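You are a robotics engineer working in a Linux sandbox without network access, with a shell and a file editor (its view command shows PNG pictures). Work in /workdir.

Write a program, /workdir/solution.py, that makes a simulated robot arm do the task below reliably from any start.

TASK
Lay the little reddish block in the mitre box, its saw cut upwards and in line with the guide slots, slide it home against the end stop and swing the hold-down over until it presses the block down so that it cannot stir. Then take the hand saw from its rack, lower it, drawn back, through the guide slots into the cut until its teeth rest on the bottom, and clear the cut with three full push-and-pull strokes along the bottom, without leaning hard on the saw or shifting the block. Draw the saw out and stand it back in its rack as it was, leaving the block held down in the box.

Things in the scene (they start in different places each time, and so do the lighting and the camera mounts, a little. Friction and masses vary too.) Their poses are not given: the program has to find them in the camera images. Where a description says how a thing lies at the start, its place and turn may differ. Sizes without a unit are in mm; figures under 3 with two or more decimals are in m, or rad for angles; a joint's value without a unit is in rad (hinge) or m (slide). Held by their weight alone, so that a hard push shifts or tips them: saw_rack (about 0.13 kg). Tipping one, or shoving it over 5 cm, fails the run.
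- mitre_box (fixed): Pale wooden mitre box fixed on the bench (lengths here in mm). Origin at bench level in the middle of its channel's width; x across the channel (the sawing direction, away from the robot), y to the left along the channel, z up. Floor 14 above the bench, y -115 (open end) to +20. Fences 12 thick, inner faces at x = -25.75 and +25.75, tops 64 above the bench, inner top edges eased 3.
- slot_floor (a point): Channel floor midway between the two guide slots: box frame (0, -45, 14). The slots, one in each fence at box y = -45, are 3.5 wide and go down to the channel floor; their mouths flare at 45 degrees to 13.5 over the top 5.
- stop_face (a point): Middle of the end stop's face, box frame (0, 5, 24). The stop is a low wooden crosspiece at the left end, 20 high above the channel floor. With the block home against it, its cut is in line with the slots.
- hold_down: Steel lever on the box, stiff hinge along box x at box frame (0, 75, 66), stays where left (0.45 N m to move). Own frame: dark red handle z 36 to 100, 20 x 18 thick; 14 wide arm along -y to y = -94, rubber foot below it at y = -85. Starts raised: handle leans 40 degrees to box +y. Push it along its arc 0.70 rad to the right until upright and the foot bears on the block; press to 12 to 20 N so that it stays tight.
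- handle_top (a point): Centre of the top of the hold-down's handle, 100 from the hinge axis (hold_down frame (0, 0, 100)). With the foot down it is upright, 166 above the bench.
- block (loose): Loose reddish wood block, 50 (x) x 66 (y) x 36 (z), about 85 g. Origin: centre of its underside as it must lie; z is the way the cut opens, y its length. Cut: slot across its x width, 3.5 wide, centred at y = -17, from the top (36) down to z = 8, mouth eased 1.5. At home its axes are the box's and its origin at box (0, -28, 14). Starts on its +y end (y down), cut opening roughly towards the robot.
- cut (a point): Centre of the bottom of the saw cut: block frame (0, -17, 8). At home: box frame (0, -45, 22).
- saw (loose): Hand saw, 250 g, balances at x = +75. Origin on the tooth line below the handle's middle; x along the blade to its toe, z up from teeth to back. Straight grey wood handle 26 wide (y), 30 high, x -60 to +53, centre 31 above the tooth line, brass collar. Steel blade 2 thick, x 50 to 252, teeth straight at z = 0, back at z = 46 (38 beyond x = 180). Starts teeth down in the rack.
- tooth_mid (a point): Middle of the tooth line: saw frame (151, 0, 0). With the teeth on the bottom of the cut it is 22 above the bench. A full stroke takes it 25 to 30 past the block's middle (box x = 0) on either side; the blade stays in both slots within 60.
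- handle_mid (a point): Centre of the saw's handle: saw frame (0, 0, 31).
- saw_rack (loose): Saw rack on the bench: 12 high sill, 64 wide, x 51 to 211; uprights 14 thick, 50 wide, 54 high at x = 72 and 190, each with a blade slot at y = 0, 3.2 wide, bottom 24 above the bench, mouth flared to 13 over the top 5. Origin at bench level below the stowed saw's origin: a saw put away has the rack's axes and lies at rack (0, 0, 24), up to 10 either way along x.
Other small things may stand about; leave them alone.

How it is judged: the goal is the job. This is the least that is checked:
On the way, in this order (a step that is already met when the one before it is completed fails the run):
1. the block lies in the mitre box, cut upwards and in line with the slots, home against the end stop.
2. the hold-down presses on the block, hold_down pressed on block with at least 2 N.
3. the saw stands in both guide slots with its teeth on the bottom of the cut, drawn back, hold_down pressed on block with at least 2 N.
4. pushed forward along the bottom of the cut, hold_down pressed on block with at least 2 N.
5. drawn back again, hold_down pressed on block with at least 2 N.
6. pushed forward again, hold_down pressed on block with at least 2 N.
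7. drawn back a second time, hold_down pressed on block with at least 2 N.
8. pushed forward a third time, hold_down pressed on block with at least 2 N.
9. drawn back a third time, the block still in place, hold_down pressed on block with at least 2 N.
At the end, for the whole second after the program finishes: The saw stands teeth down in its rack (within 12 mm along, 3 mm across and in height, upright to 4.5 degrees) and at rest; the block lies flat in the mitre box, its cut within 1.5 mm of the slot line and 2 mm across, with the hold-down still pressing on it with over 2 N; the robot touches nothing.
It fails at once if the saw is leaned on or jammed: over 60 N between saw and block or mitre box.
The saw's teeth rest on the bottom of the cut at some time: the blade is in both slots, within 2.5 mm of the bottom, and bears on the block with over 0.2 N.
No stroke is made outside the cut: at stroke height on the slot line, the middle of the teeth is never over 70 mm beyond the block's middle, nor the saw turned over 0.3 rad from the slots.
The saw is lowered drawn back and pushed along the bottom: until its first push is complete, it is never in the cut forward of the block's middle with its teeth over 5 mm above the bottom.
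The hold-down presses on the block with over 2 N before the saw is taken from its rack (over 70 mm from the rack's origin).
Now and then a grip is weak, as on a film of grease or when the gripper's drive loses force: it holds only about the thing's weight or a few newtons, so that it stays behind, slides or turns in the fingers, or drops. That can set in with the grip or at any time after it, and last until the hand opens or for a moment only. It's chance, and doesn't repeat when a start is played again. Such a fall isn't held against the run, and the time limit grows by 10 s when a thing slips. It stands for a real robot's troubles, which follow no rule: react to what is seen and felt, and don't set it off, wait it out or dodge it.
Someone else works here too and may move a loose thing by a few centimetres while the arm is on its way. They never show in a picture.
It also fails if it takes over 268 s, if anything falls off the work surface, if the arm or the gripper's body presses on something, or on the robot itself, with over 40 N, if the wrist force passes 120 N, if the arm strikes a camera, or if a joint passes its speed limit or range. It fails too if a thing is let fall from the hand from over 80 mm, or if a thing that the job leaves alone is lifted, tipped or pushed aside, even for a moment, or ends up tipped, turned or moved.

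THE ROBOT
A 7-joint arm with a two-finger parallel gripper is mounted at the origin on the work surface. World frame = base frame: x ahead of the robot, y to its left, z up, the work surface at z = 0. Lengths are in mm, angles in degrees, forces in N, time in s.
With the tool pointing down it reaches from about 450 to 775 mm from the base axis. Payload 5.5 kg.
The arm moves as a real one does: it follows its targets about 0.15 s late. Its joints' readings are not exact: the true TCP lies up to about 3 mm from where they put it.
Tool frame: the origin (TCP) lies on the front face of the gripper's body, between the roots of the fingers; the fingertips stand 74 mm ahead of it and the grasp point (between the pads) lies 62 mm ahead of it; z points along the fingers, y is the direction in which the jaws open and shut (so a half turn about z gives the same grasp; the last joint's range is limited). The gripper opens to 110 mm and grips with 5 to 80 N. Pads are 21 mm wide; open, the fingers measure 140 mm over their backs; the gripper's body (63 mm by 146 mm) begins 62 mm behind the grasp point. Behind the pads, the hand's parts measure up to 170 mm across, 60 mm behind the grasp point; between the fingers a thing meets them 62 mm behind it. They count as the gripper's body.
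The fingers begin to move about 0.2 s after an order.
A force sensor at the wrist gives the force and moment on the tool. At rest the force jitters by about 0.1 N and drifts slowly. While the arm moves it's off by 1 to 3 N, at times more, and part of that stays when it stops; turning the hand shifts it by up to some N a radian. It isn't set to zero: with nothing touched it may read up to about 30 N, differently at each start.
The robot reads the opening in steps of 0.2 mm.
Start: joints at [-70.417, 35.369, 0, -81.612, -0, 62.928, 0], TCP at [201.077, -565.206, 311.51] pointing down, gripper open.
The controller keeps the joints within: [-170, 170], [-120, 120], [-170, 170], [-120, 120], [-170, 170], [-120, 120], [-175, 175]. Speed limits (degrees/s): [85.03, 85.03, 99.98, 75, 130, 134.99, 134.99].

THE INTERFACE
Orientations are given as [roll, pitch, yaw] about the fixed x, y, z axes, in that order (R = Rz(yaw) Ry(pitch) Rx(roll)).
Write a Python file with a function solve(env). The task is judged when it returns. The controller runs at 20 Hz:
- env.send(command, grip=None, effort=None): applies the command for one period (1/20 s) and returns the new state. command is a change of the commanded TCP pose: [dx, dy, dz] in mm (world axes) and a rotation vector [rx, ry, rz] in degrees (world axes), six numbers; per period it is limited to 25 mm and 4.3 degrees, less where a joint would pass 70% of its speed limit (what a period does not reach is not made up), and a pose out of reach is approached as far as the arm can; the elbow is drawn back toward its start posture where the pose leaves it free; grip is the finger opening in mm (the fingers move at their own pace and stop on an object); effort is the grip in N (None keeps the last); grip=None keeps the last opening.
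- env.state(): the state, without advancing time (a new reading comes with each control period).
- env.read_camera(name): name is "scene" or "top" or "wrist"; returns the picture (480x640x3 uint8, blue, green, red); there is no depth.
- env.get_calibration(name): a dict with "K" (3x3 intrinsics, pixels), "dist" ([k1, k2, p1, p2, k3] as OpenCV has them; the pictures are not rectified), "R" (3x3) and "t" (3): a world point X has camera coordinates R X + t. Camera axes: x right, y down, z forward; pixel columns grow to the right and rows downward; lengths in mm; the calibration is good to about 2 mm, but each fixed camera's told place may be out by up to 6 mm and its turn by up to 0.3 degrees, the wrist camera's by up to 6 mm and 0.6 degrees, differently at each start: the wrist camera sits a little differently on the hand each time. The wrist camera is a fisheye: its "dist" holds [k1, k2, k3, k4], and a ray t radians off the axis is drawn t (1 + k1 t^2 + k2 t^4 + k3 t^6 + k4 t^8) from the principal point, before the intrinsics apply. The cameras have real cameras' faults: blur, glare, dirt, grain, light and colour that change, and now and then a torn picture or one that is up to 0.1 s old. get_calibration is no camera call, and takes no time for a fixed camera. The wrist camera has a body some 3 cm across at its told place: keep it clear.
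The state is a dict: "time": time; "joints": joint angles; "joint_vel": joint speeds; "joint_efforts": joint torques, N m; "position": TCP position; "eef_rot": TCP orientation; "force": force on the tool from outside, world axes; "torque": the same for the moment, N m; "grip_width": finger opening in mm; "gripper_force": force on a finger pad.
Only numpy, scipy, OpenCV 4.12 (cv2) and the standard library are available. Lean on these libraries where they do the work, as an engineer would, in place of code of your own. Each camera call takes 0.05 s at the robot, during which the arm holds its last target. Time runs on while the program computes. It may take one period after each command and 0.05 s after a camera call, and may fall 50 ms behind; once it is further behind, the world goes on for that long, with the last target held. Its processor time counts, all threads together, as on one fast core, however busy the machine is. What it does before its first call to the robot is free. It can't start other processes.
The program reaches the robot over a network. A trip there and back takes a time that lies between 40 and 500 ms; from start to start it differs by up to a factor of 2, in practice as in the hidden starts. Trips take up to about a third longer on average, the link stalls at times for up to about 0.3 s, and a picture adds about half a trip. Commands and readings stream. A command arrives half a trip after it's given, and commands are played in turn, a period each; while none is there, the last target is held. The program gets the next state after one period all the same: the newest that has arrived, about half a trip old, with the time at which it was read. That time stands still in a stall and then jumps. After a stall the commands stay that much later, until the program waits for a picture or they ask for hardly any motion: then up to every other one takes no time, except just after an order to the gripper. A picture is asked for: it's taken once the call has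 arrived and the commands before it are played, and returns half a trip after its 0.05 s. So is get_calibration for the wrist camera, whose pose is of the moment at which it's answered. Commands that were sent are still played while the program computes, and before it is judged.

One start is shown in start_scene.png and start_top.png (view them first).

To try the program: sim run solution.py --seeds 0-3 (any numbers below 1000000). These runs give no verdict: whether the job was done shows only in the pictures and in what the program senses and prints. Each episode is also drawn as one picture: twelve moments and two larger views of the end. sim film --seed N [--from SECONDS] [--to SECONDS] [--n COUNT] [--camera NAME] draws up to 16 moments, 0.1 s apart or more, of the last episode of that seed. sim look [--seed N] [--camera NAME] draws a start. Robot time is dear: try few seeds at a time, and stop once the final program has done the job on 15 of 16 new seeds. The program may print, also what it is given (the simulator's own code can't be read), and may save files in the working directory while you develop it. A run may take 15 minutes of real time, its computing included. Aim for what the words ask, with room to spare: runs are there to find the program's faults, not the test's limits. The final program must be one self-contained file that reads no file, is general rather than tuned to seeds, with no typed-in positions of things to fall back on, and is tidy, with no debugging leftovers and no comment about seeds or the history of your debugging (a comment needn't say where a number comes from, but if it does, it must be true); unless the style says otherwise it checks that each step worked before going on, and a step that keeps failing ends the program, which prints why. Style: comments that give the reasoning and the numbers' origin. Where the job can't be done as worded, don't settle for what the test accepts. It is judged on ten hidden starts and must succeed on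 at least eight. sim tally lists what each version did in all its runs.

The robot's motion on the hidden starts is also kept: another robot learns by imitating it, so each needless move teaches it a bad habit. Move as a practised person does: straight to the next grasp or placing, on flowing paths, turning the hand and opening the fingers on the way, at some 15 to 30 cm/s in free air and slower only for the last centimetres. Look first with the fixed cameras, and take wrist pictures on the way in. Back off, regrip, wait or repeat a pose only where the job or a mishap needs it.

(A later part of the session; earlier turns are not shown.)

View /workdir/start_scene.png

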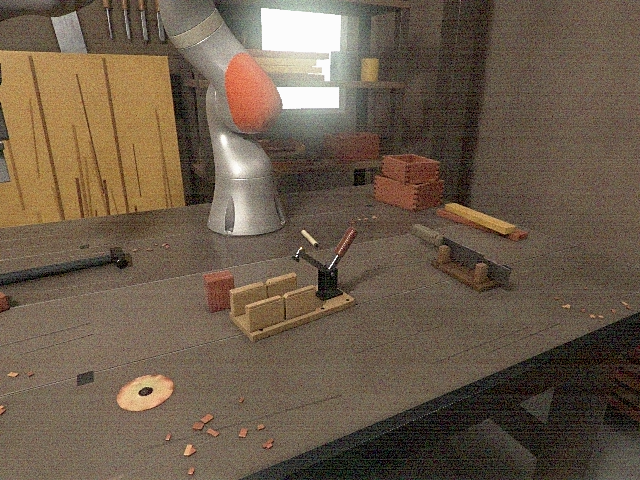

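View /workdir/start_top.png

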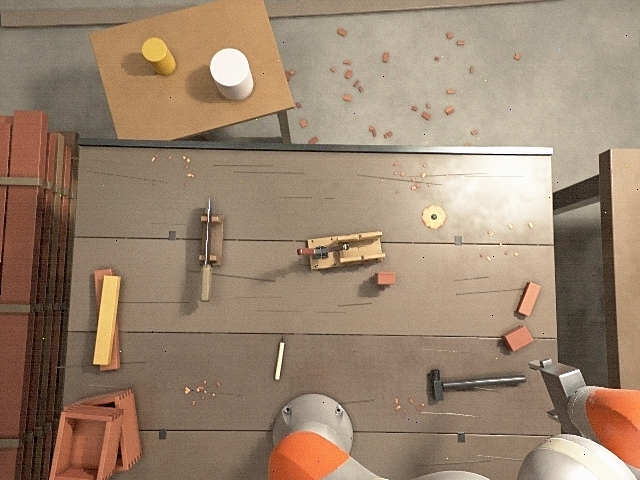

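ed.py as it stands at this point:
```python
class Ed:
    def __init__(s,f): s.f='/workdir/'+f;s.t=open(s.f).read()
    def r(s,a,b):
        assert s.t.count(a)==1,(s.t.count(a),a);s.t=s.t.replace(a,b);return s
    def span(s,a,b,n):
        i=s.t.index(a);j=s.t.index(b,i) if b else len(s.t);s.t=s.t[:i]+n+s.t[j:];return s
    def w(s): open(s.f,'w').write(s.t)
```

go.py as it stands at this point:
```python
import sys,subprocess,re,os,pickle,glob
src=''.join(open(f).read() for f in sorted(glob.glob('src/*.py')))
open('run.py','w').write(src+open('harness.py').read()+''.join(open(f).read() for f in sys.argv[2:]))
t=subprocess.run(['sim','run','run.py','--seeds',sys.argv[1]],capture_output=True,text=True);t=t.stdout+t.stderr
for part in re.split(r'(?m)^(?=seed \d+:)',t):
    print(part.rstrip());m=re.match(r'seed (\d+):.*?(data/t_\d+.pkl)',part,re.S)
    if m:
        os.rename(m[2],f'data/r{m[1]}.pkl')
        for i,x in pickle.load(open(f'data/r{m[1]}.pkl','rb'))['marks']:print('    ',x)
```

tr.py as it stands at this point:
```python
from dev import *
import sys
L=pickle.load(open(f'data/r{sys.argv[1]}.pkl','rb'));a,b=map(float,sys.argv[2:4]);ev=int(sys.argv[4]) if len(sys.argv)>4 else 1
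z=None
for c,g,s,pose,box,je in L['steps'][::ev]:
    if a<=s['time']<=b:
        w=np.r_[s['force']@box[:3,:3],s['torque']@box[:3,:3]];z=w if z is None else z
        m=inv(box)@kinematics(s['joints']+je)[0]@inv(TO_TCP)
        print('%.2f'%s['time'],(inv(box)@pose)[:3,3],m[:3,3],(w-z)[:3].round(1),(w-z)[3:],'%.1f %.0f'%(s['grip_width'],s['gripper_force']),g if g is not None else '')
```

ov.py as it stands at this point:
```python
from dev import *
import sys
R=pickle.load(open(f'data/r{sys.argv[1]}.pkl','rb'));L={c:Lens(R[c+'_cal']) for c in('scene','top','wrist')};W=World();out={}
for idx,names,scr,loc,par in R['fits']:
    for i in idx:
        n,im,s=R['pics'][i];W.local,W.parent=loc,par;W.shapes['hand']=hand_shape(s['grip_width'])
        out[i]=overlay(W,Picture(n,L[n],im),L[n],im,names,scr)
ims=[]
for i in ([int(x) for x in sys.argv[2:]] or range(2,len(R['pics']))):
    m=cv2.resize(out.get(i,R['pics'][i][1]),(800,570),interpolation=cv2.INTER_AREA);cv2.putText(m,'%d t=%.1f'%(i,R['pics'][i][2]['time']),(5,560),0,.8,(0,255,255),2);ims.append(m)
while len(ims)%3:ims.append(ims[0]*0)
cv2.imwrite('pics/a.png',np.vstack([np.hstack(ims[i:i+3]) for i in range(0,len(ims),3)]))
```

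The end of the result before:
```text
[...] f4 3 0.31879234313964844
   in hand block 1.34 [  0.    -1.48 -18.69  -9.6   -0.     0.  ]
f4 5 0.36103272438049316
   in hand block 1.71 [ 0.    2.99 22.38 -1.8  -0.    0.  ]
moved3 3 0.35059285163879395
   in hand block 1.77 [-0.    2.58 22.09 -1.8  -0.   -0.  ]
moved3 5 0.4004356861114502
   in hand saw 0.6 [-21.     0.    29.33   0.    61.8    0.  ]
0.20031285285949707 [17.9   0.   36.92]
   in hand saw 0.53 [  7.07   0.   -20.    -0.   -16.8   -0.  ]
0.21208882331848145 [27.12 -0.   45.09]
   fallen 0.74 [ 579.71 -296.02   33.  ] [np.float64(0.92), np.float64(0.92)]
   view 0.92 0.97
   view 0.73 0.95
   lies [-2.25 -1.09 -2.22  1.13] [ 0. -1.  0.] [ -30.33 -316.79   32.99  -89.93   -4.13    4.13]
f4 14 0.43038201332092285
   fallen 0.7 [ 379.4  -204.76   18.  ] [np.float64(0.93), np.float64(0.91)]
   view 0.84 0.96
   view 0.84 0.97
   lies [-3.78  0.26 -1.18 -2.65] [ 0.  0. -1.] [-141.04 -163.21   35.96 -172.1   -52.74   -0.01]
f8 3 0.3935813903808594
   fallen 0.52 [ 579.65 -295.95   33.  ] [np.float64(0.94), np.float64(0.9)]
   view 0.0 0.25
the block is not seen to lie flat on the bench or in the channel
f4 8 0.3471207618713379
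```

```bash
cd /workdir; python3 - <<'E'
from ed import Ed
e=Ed('src/e_job.py')
e.r('''        return score > 0.25 if shifted''','''        if name == "block":  # a finger that came down on it would meet it hard: be sure
            dbg("red", world.redness(picture, pose))
            return score + world.redness(picture, pose) > 1.35 and shifted < 35
        return score > 0.25 if shifted''').w()
Ed('go.py').r("print('    ',x)\n","""print('    ',x) if not os.environ.get('Q') or re.search('PRINT|INJECT|Trace|in hand|fallen|lies|'+os.environ['Q'],x) else 0
        st=[x[2] for x in pickle.load(open(f'data/r{m[1]}.pkl','rb'))['steps']]
        print('     dips',[(round(b['time'],1),round(a['gripper_force']),round(b['gripper_force']),round(c['gripper_force'])) for a,b,c in zip(st,st[1:],st[4:]) if a['gripper_force']>30 and b['gripper_force']<.85*a['gripper_force'] and c['grip_width']-a['grip_width']<.5])
""").w()
E
time python3 go.py 5,6,7,9,11,12 | tee log1.txt
```

```text

seed 5: ran (52.33 s, 1.43 s of it while the program computed)
  peaks (forces smoothed over 0.04 s; joint_speed as a share of its limit): {'wrist_N': 20.38, 'joint_speed': 0.57}
  printed:
    data/t_532371.pkl
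     1.3 box 0.49 [673.6  -66.02] -3.5
     1.5 rack 0.3 [500.94 153.38] -8.0
     1.6 block 0.69 [ 424.34 -197.03] 75.0
     4.8 refind block 0.82 0.82 0.82 [ 0.87 -0.08  2.  ]
     4.8 red 0.94
     5.8 grasp [ 408.82 -192.9    58.     -0.     -0.    -10.14] False
     10.5 grasp [ 408.57 -189.91   58.    -64.76   -5.51  -85.14] True
     14.7 held 0.57
     14.7 box 0.67 [ 0.7 -2.1  0. ]
     14.7 inhand [ 0.07  2.03  0.48 -0.15  0.02  0.04]
     17.0 laid 0.0 0.74 [ 0.5 -2.   0. ] 62.02
     20.9 home 3.28 -60.54
     23.9 lever -0.66 [ 0.   -0.11  0.   -0.01 -0.    0.01] 0.6
     27.6 pressed 1.61 [ 3.78 15.58 -1.71]
     30.3 refind rack 0.66 0.66 0.66 [-1.5  0.   0. ]
     30.3 saw seen rack 0.75 [-4.96 -0.2  23.99  0.89  0.   -0.  ]
     31.9 gripped [516.73 149.25  54.98   0.     0.01  -7.85] [ 0.59 -0.36  0.31  0.06 -0.05  0.01]
     34.4 carried 0.13 0.1 0.13 0.17
     35.2 held saw 0.82 0.74
     35.2 over cut [-0.25 -0.   -0.11 -0.07  0.01  0.16]
     38.1 bottom 21.38 21.85 0.0
     40.1 stroke [1.8 2.9 4.  3.9 3.3 3.4 3.8 5.2 4.1 4.1] [21.63  0.23  0.31] 0.0
     42.1 stroke [3.1 3.4 3.2 3.6 3.4 3.2 3.1 4.2 3.6 3.8] [21.61  0.23  0.29] 0.0
     44.1 stroke [4.4 3.3 3.2 3.8 2.9 3.2 2.9 4.6 2.8 3.6] [21.6   0.22  0.27] 0.0
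     46.6 carried 0.0 -0.03 -0.01 0.02
     47.4 held saw 0.79 0.79
     47.5 refind rack 0.71 0.71 0.71 [0. 0. 0.]
     47.5 over rack [ 0.33  0.21  0.03 -0.02 -0.   -0.2 ]
     50.9 refind rack 0.66 0.66 0.66 [0.   0.75 0.  ]
     50.9 saw seen rack 0.76 [-4.84 -0.04 23.98 -0.96  0.    0.06]
     50.9 PRINT Done: the block is held down, the cut has had three strokes and the saw is in its rack.
     dips []
seed 6: ran (57.04 s, 1.88 s of it while the program computed)
  peaks (forces smoothed over 0.04 s; joint_speed as a share of its limit): {'wrist_N': 21.64, 'joint_speed': 0.57}
  printed:
    data/t_545671.pkl
     1.5 box 0.59 [598.26 -68.  ] -1.5
     1.8 rack 0.41 [520.08 244.02] -2.4
     1.9 block 0.6 [ 348.67 -362.54] 79.5
     5.5 refind block 0.53 0.7 0.7 [-2.68  0.32 -8.  ]
     5.5 red 0.93
     6.5 grasp [ 329.8  -357.47   58.     -0.     -0.    -13.15] False
     11.0 grasp [ 326.81 -357.57   58.      2.43  -74.96    1.86] True
     16.5 held 0.53
     17.3 in hand block 1.49 [-0.    1.79 -1.38  1.8   0.    0.  ]
     17.3 box 0.58 [-0.7 -2.1  0. ]
     17.3 inhand [ 0.02 -0.59  2.09 -1.76  0.01  0.01]
     19.7 laid 0.0 0.51 [ 0.5 -2.   0. ] 62.02
     23.4 home 3.13 -61.04
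     26.7 lever -0.67 [ 0.   -0.27  0.    0.   -0.   -0.02] 0.7
     30.4 pressed 1.89 [ 2.18 15.75 -0.97]
     33.4 refind rack 0.49 0.49 0.49 [-0.75 -2.25  0.  ]
     33.4 saw seen rack 0.57 [ 2.4  -0.22 23.99  0.88  0.    0.04]
     35.1 gripped [540.78 242.6   54.94   0.     0.01  -2.55] [-0.08 -0.28  0.21  0.08 -0.03  0.01]
     37.8 carried 0.13 0.11 0.15 0.17
     38.8 held saw 0.67 0.44
     38.8 over cut [-1.    0.39 -0.27 -0.11  0.06  0.21]
     41.7 bottom 21.38 21.91 0.0
     43.6 stroke [1.7 3.1 4.1 4.6 4.  3.9 4.6 5.8 3.3 3.3] [21.66  0.23  0.35] -0.06
     45.7 stroke [3.4 3.5 2.4 3.5 3.9 2.8 2.8 3.9 3.7 2.9] [21.61  0.23  0.35] -0.11
     47.7 stroke [3.7 3.7 3.4 3.6 3.7 3.2 1.8 4.1 3.8 3.1] [21.63  0.22  0.34] -0.12
     50.4 carried 0.0 -0.03 -0.0 0.02
     51.7 held saw 0.68 0.68
     51.9 refind rack 0.43 0.44 0.43 [ 0.88  1.53 -1.  ]
     51.9 over rack [ 0.57  0.12  0.1  -0.01 -0.02 -0.16]
     55.5 refind rack 0.45 0.45 0.45 [0. 0. 0.]
     55.5 saw seen rack 0.49 [ 2.27 -0.1  24.    1.25  0.01  0.09]
     55.5 PRINT Done: the block is held down, the cut has had three strokes and the saw is in its rack.
     dips []
seed 7: ran (59.47 s, 1.72 s of it while the program computed)
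  peaks (forces smoothed over 0.04 s; joint_speed as a share of its limit): {'wrist_N': 21.38, 'joint_speed': 0.56}
  printed:
    data/t_541707.pkl
     1.1 box 0.59 [523.6   43.98] -3.5
     1.3 rack 0.46 [464.6  242.29] 6.4
     1.4 block 0.55 [ 379.29 -289.43] 54.0
     4.2 refind block 0.89 0.91 0.89 [-1.71 -3.27 -1.  ]
     4.2 red 0.97
     5.2 grasp [ 364.26 -282.45   58.01   -0.     -0.    -38.34] False
     9.6 grasp [ 364.69 -279.49   58.    -59.36    8.71  -98.34] True
     13.7 held 0.73
     13.7 box 0.77 [ 0.7 -4.9  0. ]
     13.7 inhand [0.02 1.44 0.59 0.01 0.02 0.01]
     15.8 laid 0.0 0.79 [ 0.  -1.   0.5] 61.81
     19.2 home 2.31 -61.39
     22.1 lever -0.66 [-0.   -0.42  0.    0.    0.    0.  ] 0.6
     24.5 pressed 0.81 [ 3.32 15.84 -6.68]
     26.8 refind rack 0.64 0.41 0.64 [0.75 0.75 0.  ]
     26.8 saw seen rack 0.76 [ 4.3  -0.15 24.    0.95 -0.    0.03]
     28.5 gripped [488.33 242.94  54.97  -1.65  15.92   5.9 ] [-0.1  -0.44  0.96 -0.01  0.07  0.03]
     30.2 PRINT sawing: the saw turns in the fingers
     31.1 held saw 0.3 0.47
     31.7 in hand saw 0.7 [-4.55 -0.    0.13  0.    9.   -0.  ]
     31.7 in air 8.94 0.59 0.58
     38.8 saw seen cut 0.79 [344.08  10.83  -5.68  -0.89 -10.28  -4.82]
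     40.5 gripped [358.16   9.65  28.4    1.31  15.64  -4.8 ] [-0.13 -0.6   0.3  -0.12  0.11 -0.02]
     41.8 carried 0.57 0.56 0.59 0.62
     42.5 held saw 0.76 0.72
     42.5 over cut [-0.41  0.14  0.01 -0.   -0.02  0.01]
     45.1 bottom 21.8 22.31 0.0
     47.1 stroke [ 2.1  2.7  3.3  2.8  2.2  1.2 -0.8  0.7  1.2  5.6] [21.68  0.1   0.22] -0.01
     49.1 stroke [5.2 4.6 3.7 2.8 4.6 3.7 4.4 1.5 1.7 3.6] [21.74  0.05  0.25] -0.01
     51.1 stroke [3.9 3.6 3.6 3.3 2.2 3.4 2.9 5.1 2.6 5. ] [21.74  0.06  0.23] -0.02
     53.6 carried 0.9 0.84 0.89 0.93
     54.3 held saw 0.76 0.71
     54.4 refind rack 0.63 0.63 0.63 [0.   0.75 0.  ]
     54.4 over rack [ 0.25  0.69  0.01  0.01 -0.01 -0.4 ]
     58.0 refind rack 0.64 0.41 0.64 [0. 0. 0.]
     58.0 saw seen rack 0.73 [ 3.97  0.06 23.95 -1.05  0.01  0.09]
     58.0 PRINT Done: the block is held down, the cut has had three strokes and the saw is in its rack.
     dips [(30.2, 79, 29, 80)]
seed 9: ran (50.78 s, 1.66 s of it while the program computed)
  peaks (forces smoothed over 0.04 s; joint_speed as a share of its limit): {'wrist_N': 20.76, 'joint_speed': 0.56}; upsets: ['block was moved 22 mm at 3.9 s']
  printed:
    data/t_551455.pkl
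     1.5 box 0.41 [551.14  83.96] 5.0
     1.7 rack 0.32 [446.68 334.62] 6.8
     1.8 block 0.43 [ 509.58 -161.98] 124.5
     6.4 refind block 0.39 0.64 0.64 [-21.   -7.5   0. ]
     6.4 red 0.94
     7.3 grasp [ 469.98 -184.34   58.03   24.71  -31.46   38.14] True
     11.6 held 0.23
     12.4 in hand block 1.48 [ 0.   11.32  3.16 -2.4  -0.   -0.  ]
     12.4 box 0.44 [ 2.8 -2.1  0. ]
     12.4 inhand [  0.01 -12.12  -4.58   2.4    0.    -0.  ]
     14.8 laid 0.0 0.28 [ 0.5  2.  -0.5] 62.02
     18.5 home 3.2 -60.72
     21.9 lever -0.64 [ 0.   -0.58  0.01  0.    0.    0.01] 0.6
     24.4 pressed 0.91 [ 3.57 16.03 -6.18]
     27.1 refind rack 0.57 0.57 0.57 [-3.54 -3.16  1.  ]
     27.1 saw seen rack 0.66 [-5.15 -0.24 24.    1.01  0.    0.05]
     28.9 gripped [468.72 331.46  54.99  -1.06   7.93   7.6 ] [-0.35 -0.47  0.35 -0.06  0.05  0.01]
     31.5 carried 0.36 0.35 0.38 0.4
     32.5 held saw 0.76 0.62
     32.5 over cut [ 0.14  0.11  0.03 -0.17 -0.    0.16]
     35.6 bottom 21.1 21.67 0.1
     37.6 stroke [1.5 2.5 3.2 3.7 3.7 4.  3.3 4.  5.2 3.3] [21.29  0.24  0.34] 0.1
     39.6 stroke [3.2 3.3 3.6 3.2 3.8 3.3 3.1 4.2 4.1 3.2] [21.3   0.25  0.35] 0.1
     41.6 stroke [3.  3.9 3.4 3.5 4.3 3.1 2.9 3.5 3.7 2.7] [21.29  0.22  0.36] 0.1
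     44.2 carried 0.29 0.24 0.28 0.3
     45.4 held saw 0.76 0.74
     45.5 refind rack 0.66 0.66 0.66 [0. 0. 0.]
     45.5 over rack [ 0.3   0.24  0.05 -0.07 -0.01 -0.18]
     49.3 refind rack 0.56 0.31 0.56 [-5.25  0.    0.  ]
     49.3 saw seen rack 0.68 [-5.01 -0.02 23.98 -1.01  0.    0.1 ]
     49.3 PRINT Done: the block is held down, the cut has had three strokes and the saw is in its rack.
     dips [(8.2, 45, 25, 3)]
seed 11: ran (48.78 s, 1.51 s of it while the program computed)
  peaks (forces smoothed over 0.04 s; joint_speed as a share of its limit): {'wrist_N': 19.65, 'joint_speed': 0.57}
  printed:
    data/t_539800.pkl
     1.1 box 0.52 [574.37  15.9 ] -8.0
     1.3 rack 0.37 [444.6  250.71] -6.4
     1.4 block 0.47 [ 432. -315.] 90.0
     4.2 refind block 0.85 0.85 0.85 [ 3.72  0.82 -2.  ]
     4.2 red 0.93
     5.3 grasp [ 415.56 -312.26   58.     -0.     -0.     -3.72] False
     8.3 grasp [ 412.62 -312.84   58.      6.85  -34.32   11.28] True
     11.9 held 0.86
     11.9 box 0.5 [3.5 1.4 0. ]
     11.9 inhand [ 0.01 -0.51  0.75 -0.17  0.    0.01]
     14.0 laid 0.0 0.49 [-1.  -0.5 -1.5] 61.61
     17.2 home 2.13 -61.76
     20.5 lever -0.66 [ 0.    0.13 -0.   -0.    0.    0.02] -0.7
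     24.3 pressed 2.02 [ 3.27 15.51 -1.37]
     26.8 refind rack 0.64 0.63 0.64 [ 4.5  -2.25  0.  ]
     26.8 saw seen rack 0.76 [ 5.68 -0.14 23.99  0.76  0.    0.07]
     28.4 gripped [475.18 247.94  54.97   0.43   3.98  -6.19] [ 0.21  0.09  1.06 -0.05  0.04 -0.  ]
     30.8 carried 0.25 0.22 0.25 0.27
     31.5 held saw 0.77 0.57
     31.5 over cut [-0.23 -0.28  0.02 -0.21  0.03  0.16]
     34.5 bottom 21.24 21.79 -0.0
     36.6 stroke [1.6 2.5 3.3 3.5 2.9 3.1 4.1 3.4 2.6 2.8] [21.32  0.22  0.35] -0.26
     38.6 stroke [2.7 2.5 2.6 3.  3.1 3.2 3.8 4.4 3.  2.6] [21.23  0.26  0.37] -0.31
     40.6 stroke [2.9 3.  3.2 3.4 3.4 2.8 5.1 5.6 2.6 3.2] [21.2   0.31  0.4 ] -0.34
     43.0 carried 0.14 0.11 0.14 0.16
     43.8 held saw 0.8 0.8
     43.9 refind rack 0.63 0.63 0.63 [ 0.   -0.75  0.  ]
     43.9 over rack [ 0.44  0.11  0.1  -0.08 -0.01 -0.28]
     47.4 refind rack 0.59 0.6 0.59 [4.5  0.75 0.  ]
     47.4 saw seen rack 0.73 [ 5.85  0.   23.96 -1.65 -0.    0.01]
     47.4 PRINT Done: the block is held down, the cut has had three strokes and the saw is in its rack.
     dips []
seed 12: ran (74.74 s, 1.53 s of it while the program computed)
  peaks (forces smoothed over 0.04 s; joint_speed as a share of its limit): {'wrist_N': 17.79, 'joint_speed': 0.57}
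  printed:
    data/t_540248.pkl
seed 5 drawn, picture: /workdir/pics/film_46_5.png
seed 6 drawn, picture: /workdir/pics/film_46_6.png
seed 7 drawn, picture: /workdir/pics/film_46_7.png
seed 9 drawn, picture: /workdir/pics/film_46_9.png
seed 11 drawn, picture: /workdir/pics/film_46_11.png
seed 12 drawn, picture: /workdir/pics/film_46_12.png
6 run
     1.3 box 0.53 [513.12 151.94] -6.5
     1.5 rack 0.27 [366.94 367.38] -8.0
     1.6 block 0.66 [ 562.76 -211.96] 99.0
     5.1 refind block 0.85 0.87 0.85 [-3.15 -2.74  3.  ]
     5.1 red 0.94
     6.0 grasp [ 536.02 -217.54   58.      6.11  -34.46   10.06] True
     9.8 held 0.85
     9.8 box 0.58 [-1.4 -2.1  0. ]
     9.8 inhand [ 0.02 -0.33  1.11  0.1   0.01  0.01]
     12.1 laid 0.0 0.61 [ 0.5  2.  -0.5] 62.02
     15.5 home 2.52 -61.24
     18.8 lever -0.64 [-0.   -0.37  0.   -0.   -0.   -0.01] 0.6
     22.5 pressed 2.13 [ 3.92 15.59 -4.3 ]
     25.1 refind rack 0.56 0.28 0.56 [-8.47  4.34  1.  ]
     25.1 saw seen rack 0.63 [ 5.58 -0.07 23.97  1.11 -0.01 -0.06]
     26.8 gripped [378.69 366.81  55.03   1.79  13.84  -7.37] [-0.39 -1.02  1.45 -0.21  0.04  0.01]
     29.2 carried 0.52 0.49 0.52 0.54
     30.1 held saw 0.76 0.59
     30.1 over cut [ 0.32  0.04  0.02 -0.06 -0.01  0.17]
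     32.1 bottom 22.71 23.87 -0.63
     34.1 stroke [ 1.5  1.1  0.5  0.2 -0.7  0.9 -0.  -0.1 -1.2 -0.7] [22.08  0.14  0.32] -0.83
     36.1 stroke [-0.7  0.3  0.4  0.   0.3  0.2  0.1 -1.  -0.7 -1.4] [21.19  0.1   0.36] -0.84
     36.1 PRINT sawing: the teeth do not bear on the bottom of the cut
     39.9 saw seen cut 0.54 [336.53 121.82  -5.64  -0.69 -10.41  -6.65]
     41.6 gripped [350.5  120.19  28.47   1.57  13.48  -6.67] [-0.32  0.29  1.75 -0.08  0.2   0.12]
     43.0 carried 0.51 0.53 0.55 0.58
     43.8 held saw 0.71 0.52
     43.8 over cut [-0.    0.09 -0.   -0.03 -0.    0.15]
     45.7 bottom 22.78 23.64 -0.36
     47.7 stroke [ 2.1  1.5  1.1  0.7  2.  -0.7  1.5  0.3 -0.3 -0.8] [22.39  0.18  0.32] -0.86
     49.7 stroke [ 0.8  2.7  1.5  1.9  0.6  1.1  0.9 -0.5  0.2  0.2] [21.81  0.13  0.32] -0.86
     49.7 PRINT sawing: the teeth do not bear on the bottom of the cut
     53.5 saw seen cut 0.58 [334.31 121.45  -6.09  -0.71 -10.53  -6.45]
     55.3 gripped [348.21 119.88  28.04   1.73  15.35  -6.45] [-0.46 -0.09  0.03 -0.04  0.07 -0.06]
     56.6 carried 0.57 0.53 0.54 0.56
     57.5 held saw 0.64 0.53
     57.5 over cut [-0.49  0.24 -0.1  -0.06  0.02  0.14]
     60.1 bottom 21.8 22.4 -0.42
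     62.1 stroke [2.2 3.4 3.9 4.3 2.8 3.3 5.3 3.2 5.  5.4] [22.04  0.2   0.32] -0.89
     64.2 stroke [2.8 3.8 3.1 4.2 3.1 3.  5.1 0.7 3.7 1.8] [21.95  0.15  0.35] -0.87
     66.1 stroke [3.7 3.3 3.3 4.3 5.1 3.5 2.8 3.7 2.  4.4] [21.93  0.09  0.35] -0.85
     68.6 carried 0.9 0.86 0.9 0.94
     69.4 held saw 0.69 0.65
     69.5 refind rack 0.53 0.57 0.53 [ 0.27 -3.05  2.  ]
     69.5 over rack [ 0.48 -0.6   0.    0.01 -0.    0.35]
     73.3 refind rack 0.55 0.27 0.55 [0.   0.75 0.  ]
     73.3 saw seen rack 0.66 [ 7.39  0.   23.96 -0.59 -0.01  0.  ]
     73.3 PRINT Done: the block is held down, the cut has had three strokes and the saw is in its rack.
     dips []

real	2m1.337s
user	0m0.645s
sys	0m0.097s
```

```bash
cd /workdir; cp data/r12.pkl keep/n12.pkl; cp data/r9.pkl keep/n9.pkl; cp data/r7.pkl keep/n7.pkl; python3 tr.py 12 30.1 36.1 4; echo; python3 tr.py 9 7.3 8.9 2; echo; python3 tr.py 7 22.1 25 3; python3 ov.py 12 3 5 6 7 -0 1; cp pics/a.png pics/b.png; python3 ov.py 9 2 5 7;python3 -c "
import cv2,numpy as np;cv2.imwrite('pics/a.png',np.vstack([cv2.imread('pics/b.png'),cv2.imread('pics/a.png')]))"
```

View /workdir/pics/a.png

```text
30.19 [-158.69  -44.93  120.67] [-158.77  -44.97  120.94] [0. 0. 0.] [0. 0. 0.] 25.7 80 
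30.38 [-158.5   -44.88  107.58] [-158.75  -44.98  120.93] [-0.2 -0.1  0.1] [ 0.01 -0.01 -0.01] 25.7 80 
30.59 [-158.39  -44.85   95.29] [-158.59  -44.93  116.75] [-0.4 -0.8  0.7] [ 0.03  0.02 -0.02] 25.7 80 
30.79 [-158.39  -44.85   88.29] [-158.56  -44.92  102.4 ] [-0.6  0.3 -0.8] [ 0.01 -0.02 -0.01] 25.7 80 
30.99 [-158.39  -44.85   81.29] [-158.5   -44.91   93.74] [-0.5  0.2 -0.3] [ 0.02 -0.01 -0.01] 25.7 80 
31.18 [-158.39  -44.85   73.43] [-158.45  -45.01   87.09] [-3.1 -1.5  6.9] [-0.42 -0.4  -0.13] 25.7 80 
31.40 [-158.39  -44.94   63.56] [-158.46  -45.11   79.32] [-0.9 -5.   2.7] [-0.93 -0.16 -0.36] 25.7 80 
31.58 [-158.39  -45.1    55.2 ] [-158.45  -45.14   71.52] [-1.  -5.3  3. ] [-0.92 -0.16 -0.37] 25.7 80 
31.79 [-158.39  -45.26   54.18] [-158.43  -45.21   62.79] [ 0.1 -4.9  1.8] [-0.78 -0.16 -0.33] 25.7 80 
31.96 [-158.39  -45.4    53.9 ] [-158.47  -45.33   56.6 ] [-0.3 -3.7  1.2] [-0.62 -0.14 -0.27] 25.7 80 
32.19 [-158.86  -45.51   53.74] [-158.45  -45.46   54.21] [-0.2 -2.3  1.4] [-0.41 -0.07 -0.18] 25.7 80 
32.38 [-150.91  -45.58   53.92] [-158.45  -45.55   53.83] [-0.2 -1.9  1. ] [-0.29 -0.05 -0.12] 25.7 80 
32.58 [-135.32  -45.61   54.08] [-157.24  -45.65   53.75] [-1.1 -0.6 -0.1] [-0.17  0.14 -0.05] 25.7 80 
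32.79 [-118.03  -45.61   54.14] [-146.87  -45.68   53.9 ] [-1.  -1.5  0.2] [-0.24  0.08 -0.11] 25.7 80 
32.99 [-105.65  -45.63   54.06] [-138.02  -45.7    53.98] [-1.6 -1.4  0.2] [-0.17  0.16 -0.07] 25.7 80 
33.17 [-102.91  -45.64   53.86] [-124.82  -45.6    54.04] [-0.1 -1.3 -0.9] [-0.22  0.08 -0.08] 25.7 80 
33.40 [-110.86  -45.66   53.55] [-108.66  -45.59   53.97] [-0.2 -0.5  0.2] [-0.12 -0.01 -0.05] 25.7 80 
33.59 [-126.45  -45.68   53.25] [-103.63  -45.6    53.83] [ 0.4  0.1 -0.5] [ 0.03 -0.05 -0.  ] 25.7 80 
33.79 [-143.75  -45.68   53.02] [-108.59  -45.64   53.57] [ 1.3 -0.8  0.2] [ 0.03 -0.04 -0.  ] 25.7 80 
33.99 [-156.12  -45.68   52.91] [-122.12  -45.7    53.3 ] [ 0.3  0.5 -0. ] [ 0.02  0.   -0.01] 25.7 80 
34.20 [-158.86  -45.68   52.98] [-139.76  -45.7    53.05] [ 0.4 -0.1  0.1] [ 0.02 -0.01 -0.  ] 25.7 80 
34.40 [-150.91  -45.68   53.12] [-153.29  -45.75   52.95] [-0.7 -0.4  0.5] [0.03 0.04 0.02] 25.7 80 
34.59 [-135.32  -45.68   53.25] [-158.29  -45.75   52.99] [-0.7 -0.1 -0.3] [ 0.01  0.08 -0.  ] 25.7 80 
34.79 [-118.03  -45.68   53.28] [-153.37  -45.78   53.05] [-0.1 -1.  -0.3] [-0.07  0.11 -0.03] 25.7 80 
34.98 [-105.65  -45.68   53.15] [-140.52  -45.72   53.14] [-1.4 -0.9  0.7] [-0.14  0.08 -0.07] 25.7 80 
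35.18 [-102.91  -45.69   52.93] [-123.56  -45.67   53.2 ] [-0.6 -0.5 -0.5] [-0.14  0.05 -0.06] 25.7 80 
35.39 [-110.86  -45.69   52.6 ] [-109.1   -45.62   53.1 ] [ 0.2 -0.5  0.1] [-0.05 -0.01 -0.04] 25.7 80 
35.59 [-126.45  -45.7    52.31] [-103.63  -45.65   52.9 ] [0.5 0.5 0.2] [-0.   -0.06 -0.01] 25.7 80 
35.79 [-143.75  -45.7    52.1 ] [-108.57  -45.72   52.63] [ 0.6 -0.   0.3] [ 0.01 -0.05  0.  ] 25.7 80 
35.99 [-156.12  -45.7    52.05] [-122.11  -45.7    52.36] [-0.1  0.6 -0.5] [-0.   -0.02 -0.02] 25.7 80 

7.31 [-104.76 -259.5    58.73] [-112.62 -264.79   85.33] [0. 0. 0.] [0. 0. 0.] 74.1 0 
7.40 [-104.56 -259.37   58.09] [-110.45 -263.32   77.73] [0.4 0.3 0.5] [-0.   -0.03  0.  ] 74.1 0 0
7.52 [-104.56 -259.37   58.09] [-107.88 -261.53   68.93] [ 0.1  0.2 -0.5] [ 0.   -0.02  0.01] 74.1 0 
7.61 [-104.56 -259.37   58.09] [-106.24 -260.45   63.39] [ 0.5  1.1 -0.2] [-0.01 -0.    0.  ] 74.1 0 
7.70 [-104.56 -259.37   58.09] [-105.21 -259.71   60.08] [ 0.5  0.8 -0.2] [-0.02 -0.01  0.  ] 74.1 0 
7.80 [-104.56 -259.37   58.09] [-104.82 -259.42   58.62] [ 0.6  0.9 -0.1] [ 0.01 -0.02  0.02] 74.1 0 
7.89 [-104.56 -259.37   58.09] [-104.69 -259.36   58.19] [0.5 0.8 0.1] [ 0.02 -0.02 -0.02] 74.1 0 
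8.02 [-104.56 -259.37   58.09] [-104.63 -259.35   58.08] [-0.1  0.7  1.6] [ 0.08 -0.11  0.03] 49.8 45 
8.11 [-104.56 -259.37   58.09] [-104.61 -259.32   58.08] [-0.7  0.6  2.7] [ 0.17 -0.08  0.09] 49.8 45 
8.20 [-104.56 -259.37   58.23] [-104.61 -259.36   58.07] [-0.   0.7  0.9] [ 0.12 -0.03  0.04] 50.0 25 
8.31 [-104.56 -259.37   60.53] [-104.59 -259.39   58.08] [0.1 0.7 0.8] [ 0.04 -0.02  0.03] 50.0 4 
8.40 [-104.32 -259.09   67.71] [-104.62 -259.29   58.05] [0.3 0.7 0.4] [ 0.04 -0.01  0.01] 50.0 3 
8.51 [-102.78 -257.23   78.29] [-104.6  -259.34   58.08] [ 0.4  0.6 -0.2] [ 0.02  0.01 -0.  ] 50.0 3 
8.57 [ -99.01 -252.71   87.99] [-104.66 -259.34   58.16] [ 0.2  0.7 -0.4] [-0.01  0.02 -0.01] 50.0 3 
8.69 [ -93.53 -246.14   95.47] [-104.66 -259.37   60.18] [ 0.4  0.9 -1.2] [-0.06  0.03 -0.04] 50.0 3 
8.80 [ -87.59 -239.01  102.22] [-104.36 -259.01   66.4 ] [-0.1  0.7 -0.6] [-0.09  0.02 -0.02] 50.0 3 

22.17 [ -0.97 127.94 174.48] [ -0.96 127.97 174.52] [0. 0. 0.] [0. 0. 0.] 60.0 0 
22.32 [ -0.87 127.52 169.92] [ -0.97 127.95 174.5 ] [-0.  -0.2  0.1] [ 0.01 -0.01  0.03] 60.0 0 
22.48 [ -0.42 125.73 150.81] [ -0.91 127.91 174.06] [-0.2 -0.1  1.2] [ 0.   -0.02  0.  ] 60.0 0 
22.62 [ -0.05 121.73 135.14] [ -0.65 127.36 167.44] [-0.1  0.2  2. ] [ 0.02 -0.02  0.  ] 60.0 0 
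22.77 [  0.   114.32 135.31] [ -0.31 125.43 150.31] [ 0.5  1.1 -0.7] [ 0.01 -0.    0.01] 60.0 0 
22.93 [ -0.   105.28 142.01] [ -0.25 121.   137.31] [-0.4  0.6 -1. ] [ 0.02 -0.01  0.01] 60.0 0 
23.08 [  0.    95.31 148.64] [ -0.06 114.01 137.1 ] [-4.6 15.6  7.8] [3.16 0.69 0.14] 60.2 8 
23.23 [  0.    84.61 154.01] [  0.17 105.8  143.16] [-2.7 15.3 10.6] [3.05 0.49 0.1 ] 60.2 7 
23.37 [  0.    73.35 158.07] [  0.31  96.59 148.69] [-1.6 11.2  8.2] [2.22 0.21 0.05] 60.2 5 
23.52 [  0.    61.87 160.77] [  0.32  85.06 154.26] [-0.5  8.5  5.8] [1.69 0.08 0.01] 60.2 4 
23.68 [  0.    54.75 161.9 ] [  0.27  73.67 158.22] [-0.3  6.2  5.9] [1.38 0.1  0.03] 60.2 3 
23.83 [  0.    53.92 162.01] [  0.3   62.2  160.89] [-0.8  5.3  4.1] [ 1.09 -0.01 -0.01] 60.0 3 
23.98 [ -0.    53.65 162.03] [  0.28  55.98 161.89] [ 1.2  4.  -0.4] [ 0.76 -0.31 -0.05] 60.0 2 
24.12 [  0.    53.35 162.06] [  0.26  54.57 162.08] [ 2.1  8.2 -2.9] [ 1.48 -0.45 -0.08] 60.0 4 
24.28 [  0.    53.19 162.07] [  0.25  54.44 162.11] [ 2.9 12.6 -5.1] [ 2.22 -0.66 -0.13] 60.2 6 
24.43 [  0.    53.19 162.07] [  0.23  54.31 162.09] [ 2.8 15.3 -6.4] [ 2.7  -0.73 -0.14] 60.2 8 
24.57 [  0.    53.19 162.07] [  0.27  54.3  162.13] [ 3.3 16.1 -6.8] [ 2.86 -0.75 -0.15] 60.2 8 
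24.73 [  0.    54.   162.06] [  0.23  54.28 162.1 ] [ 3.3 16.4 -6.9] [ 2.9  -0.77 -0.15] 60.2 8 
24.87 [  0.    58.15 164.14] [  0.23  54.31 162.08] [ 3.4 15.6 -6.6] [ 2.75 -0.75 -0.14] 60.2 8
```

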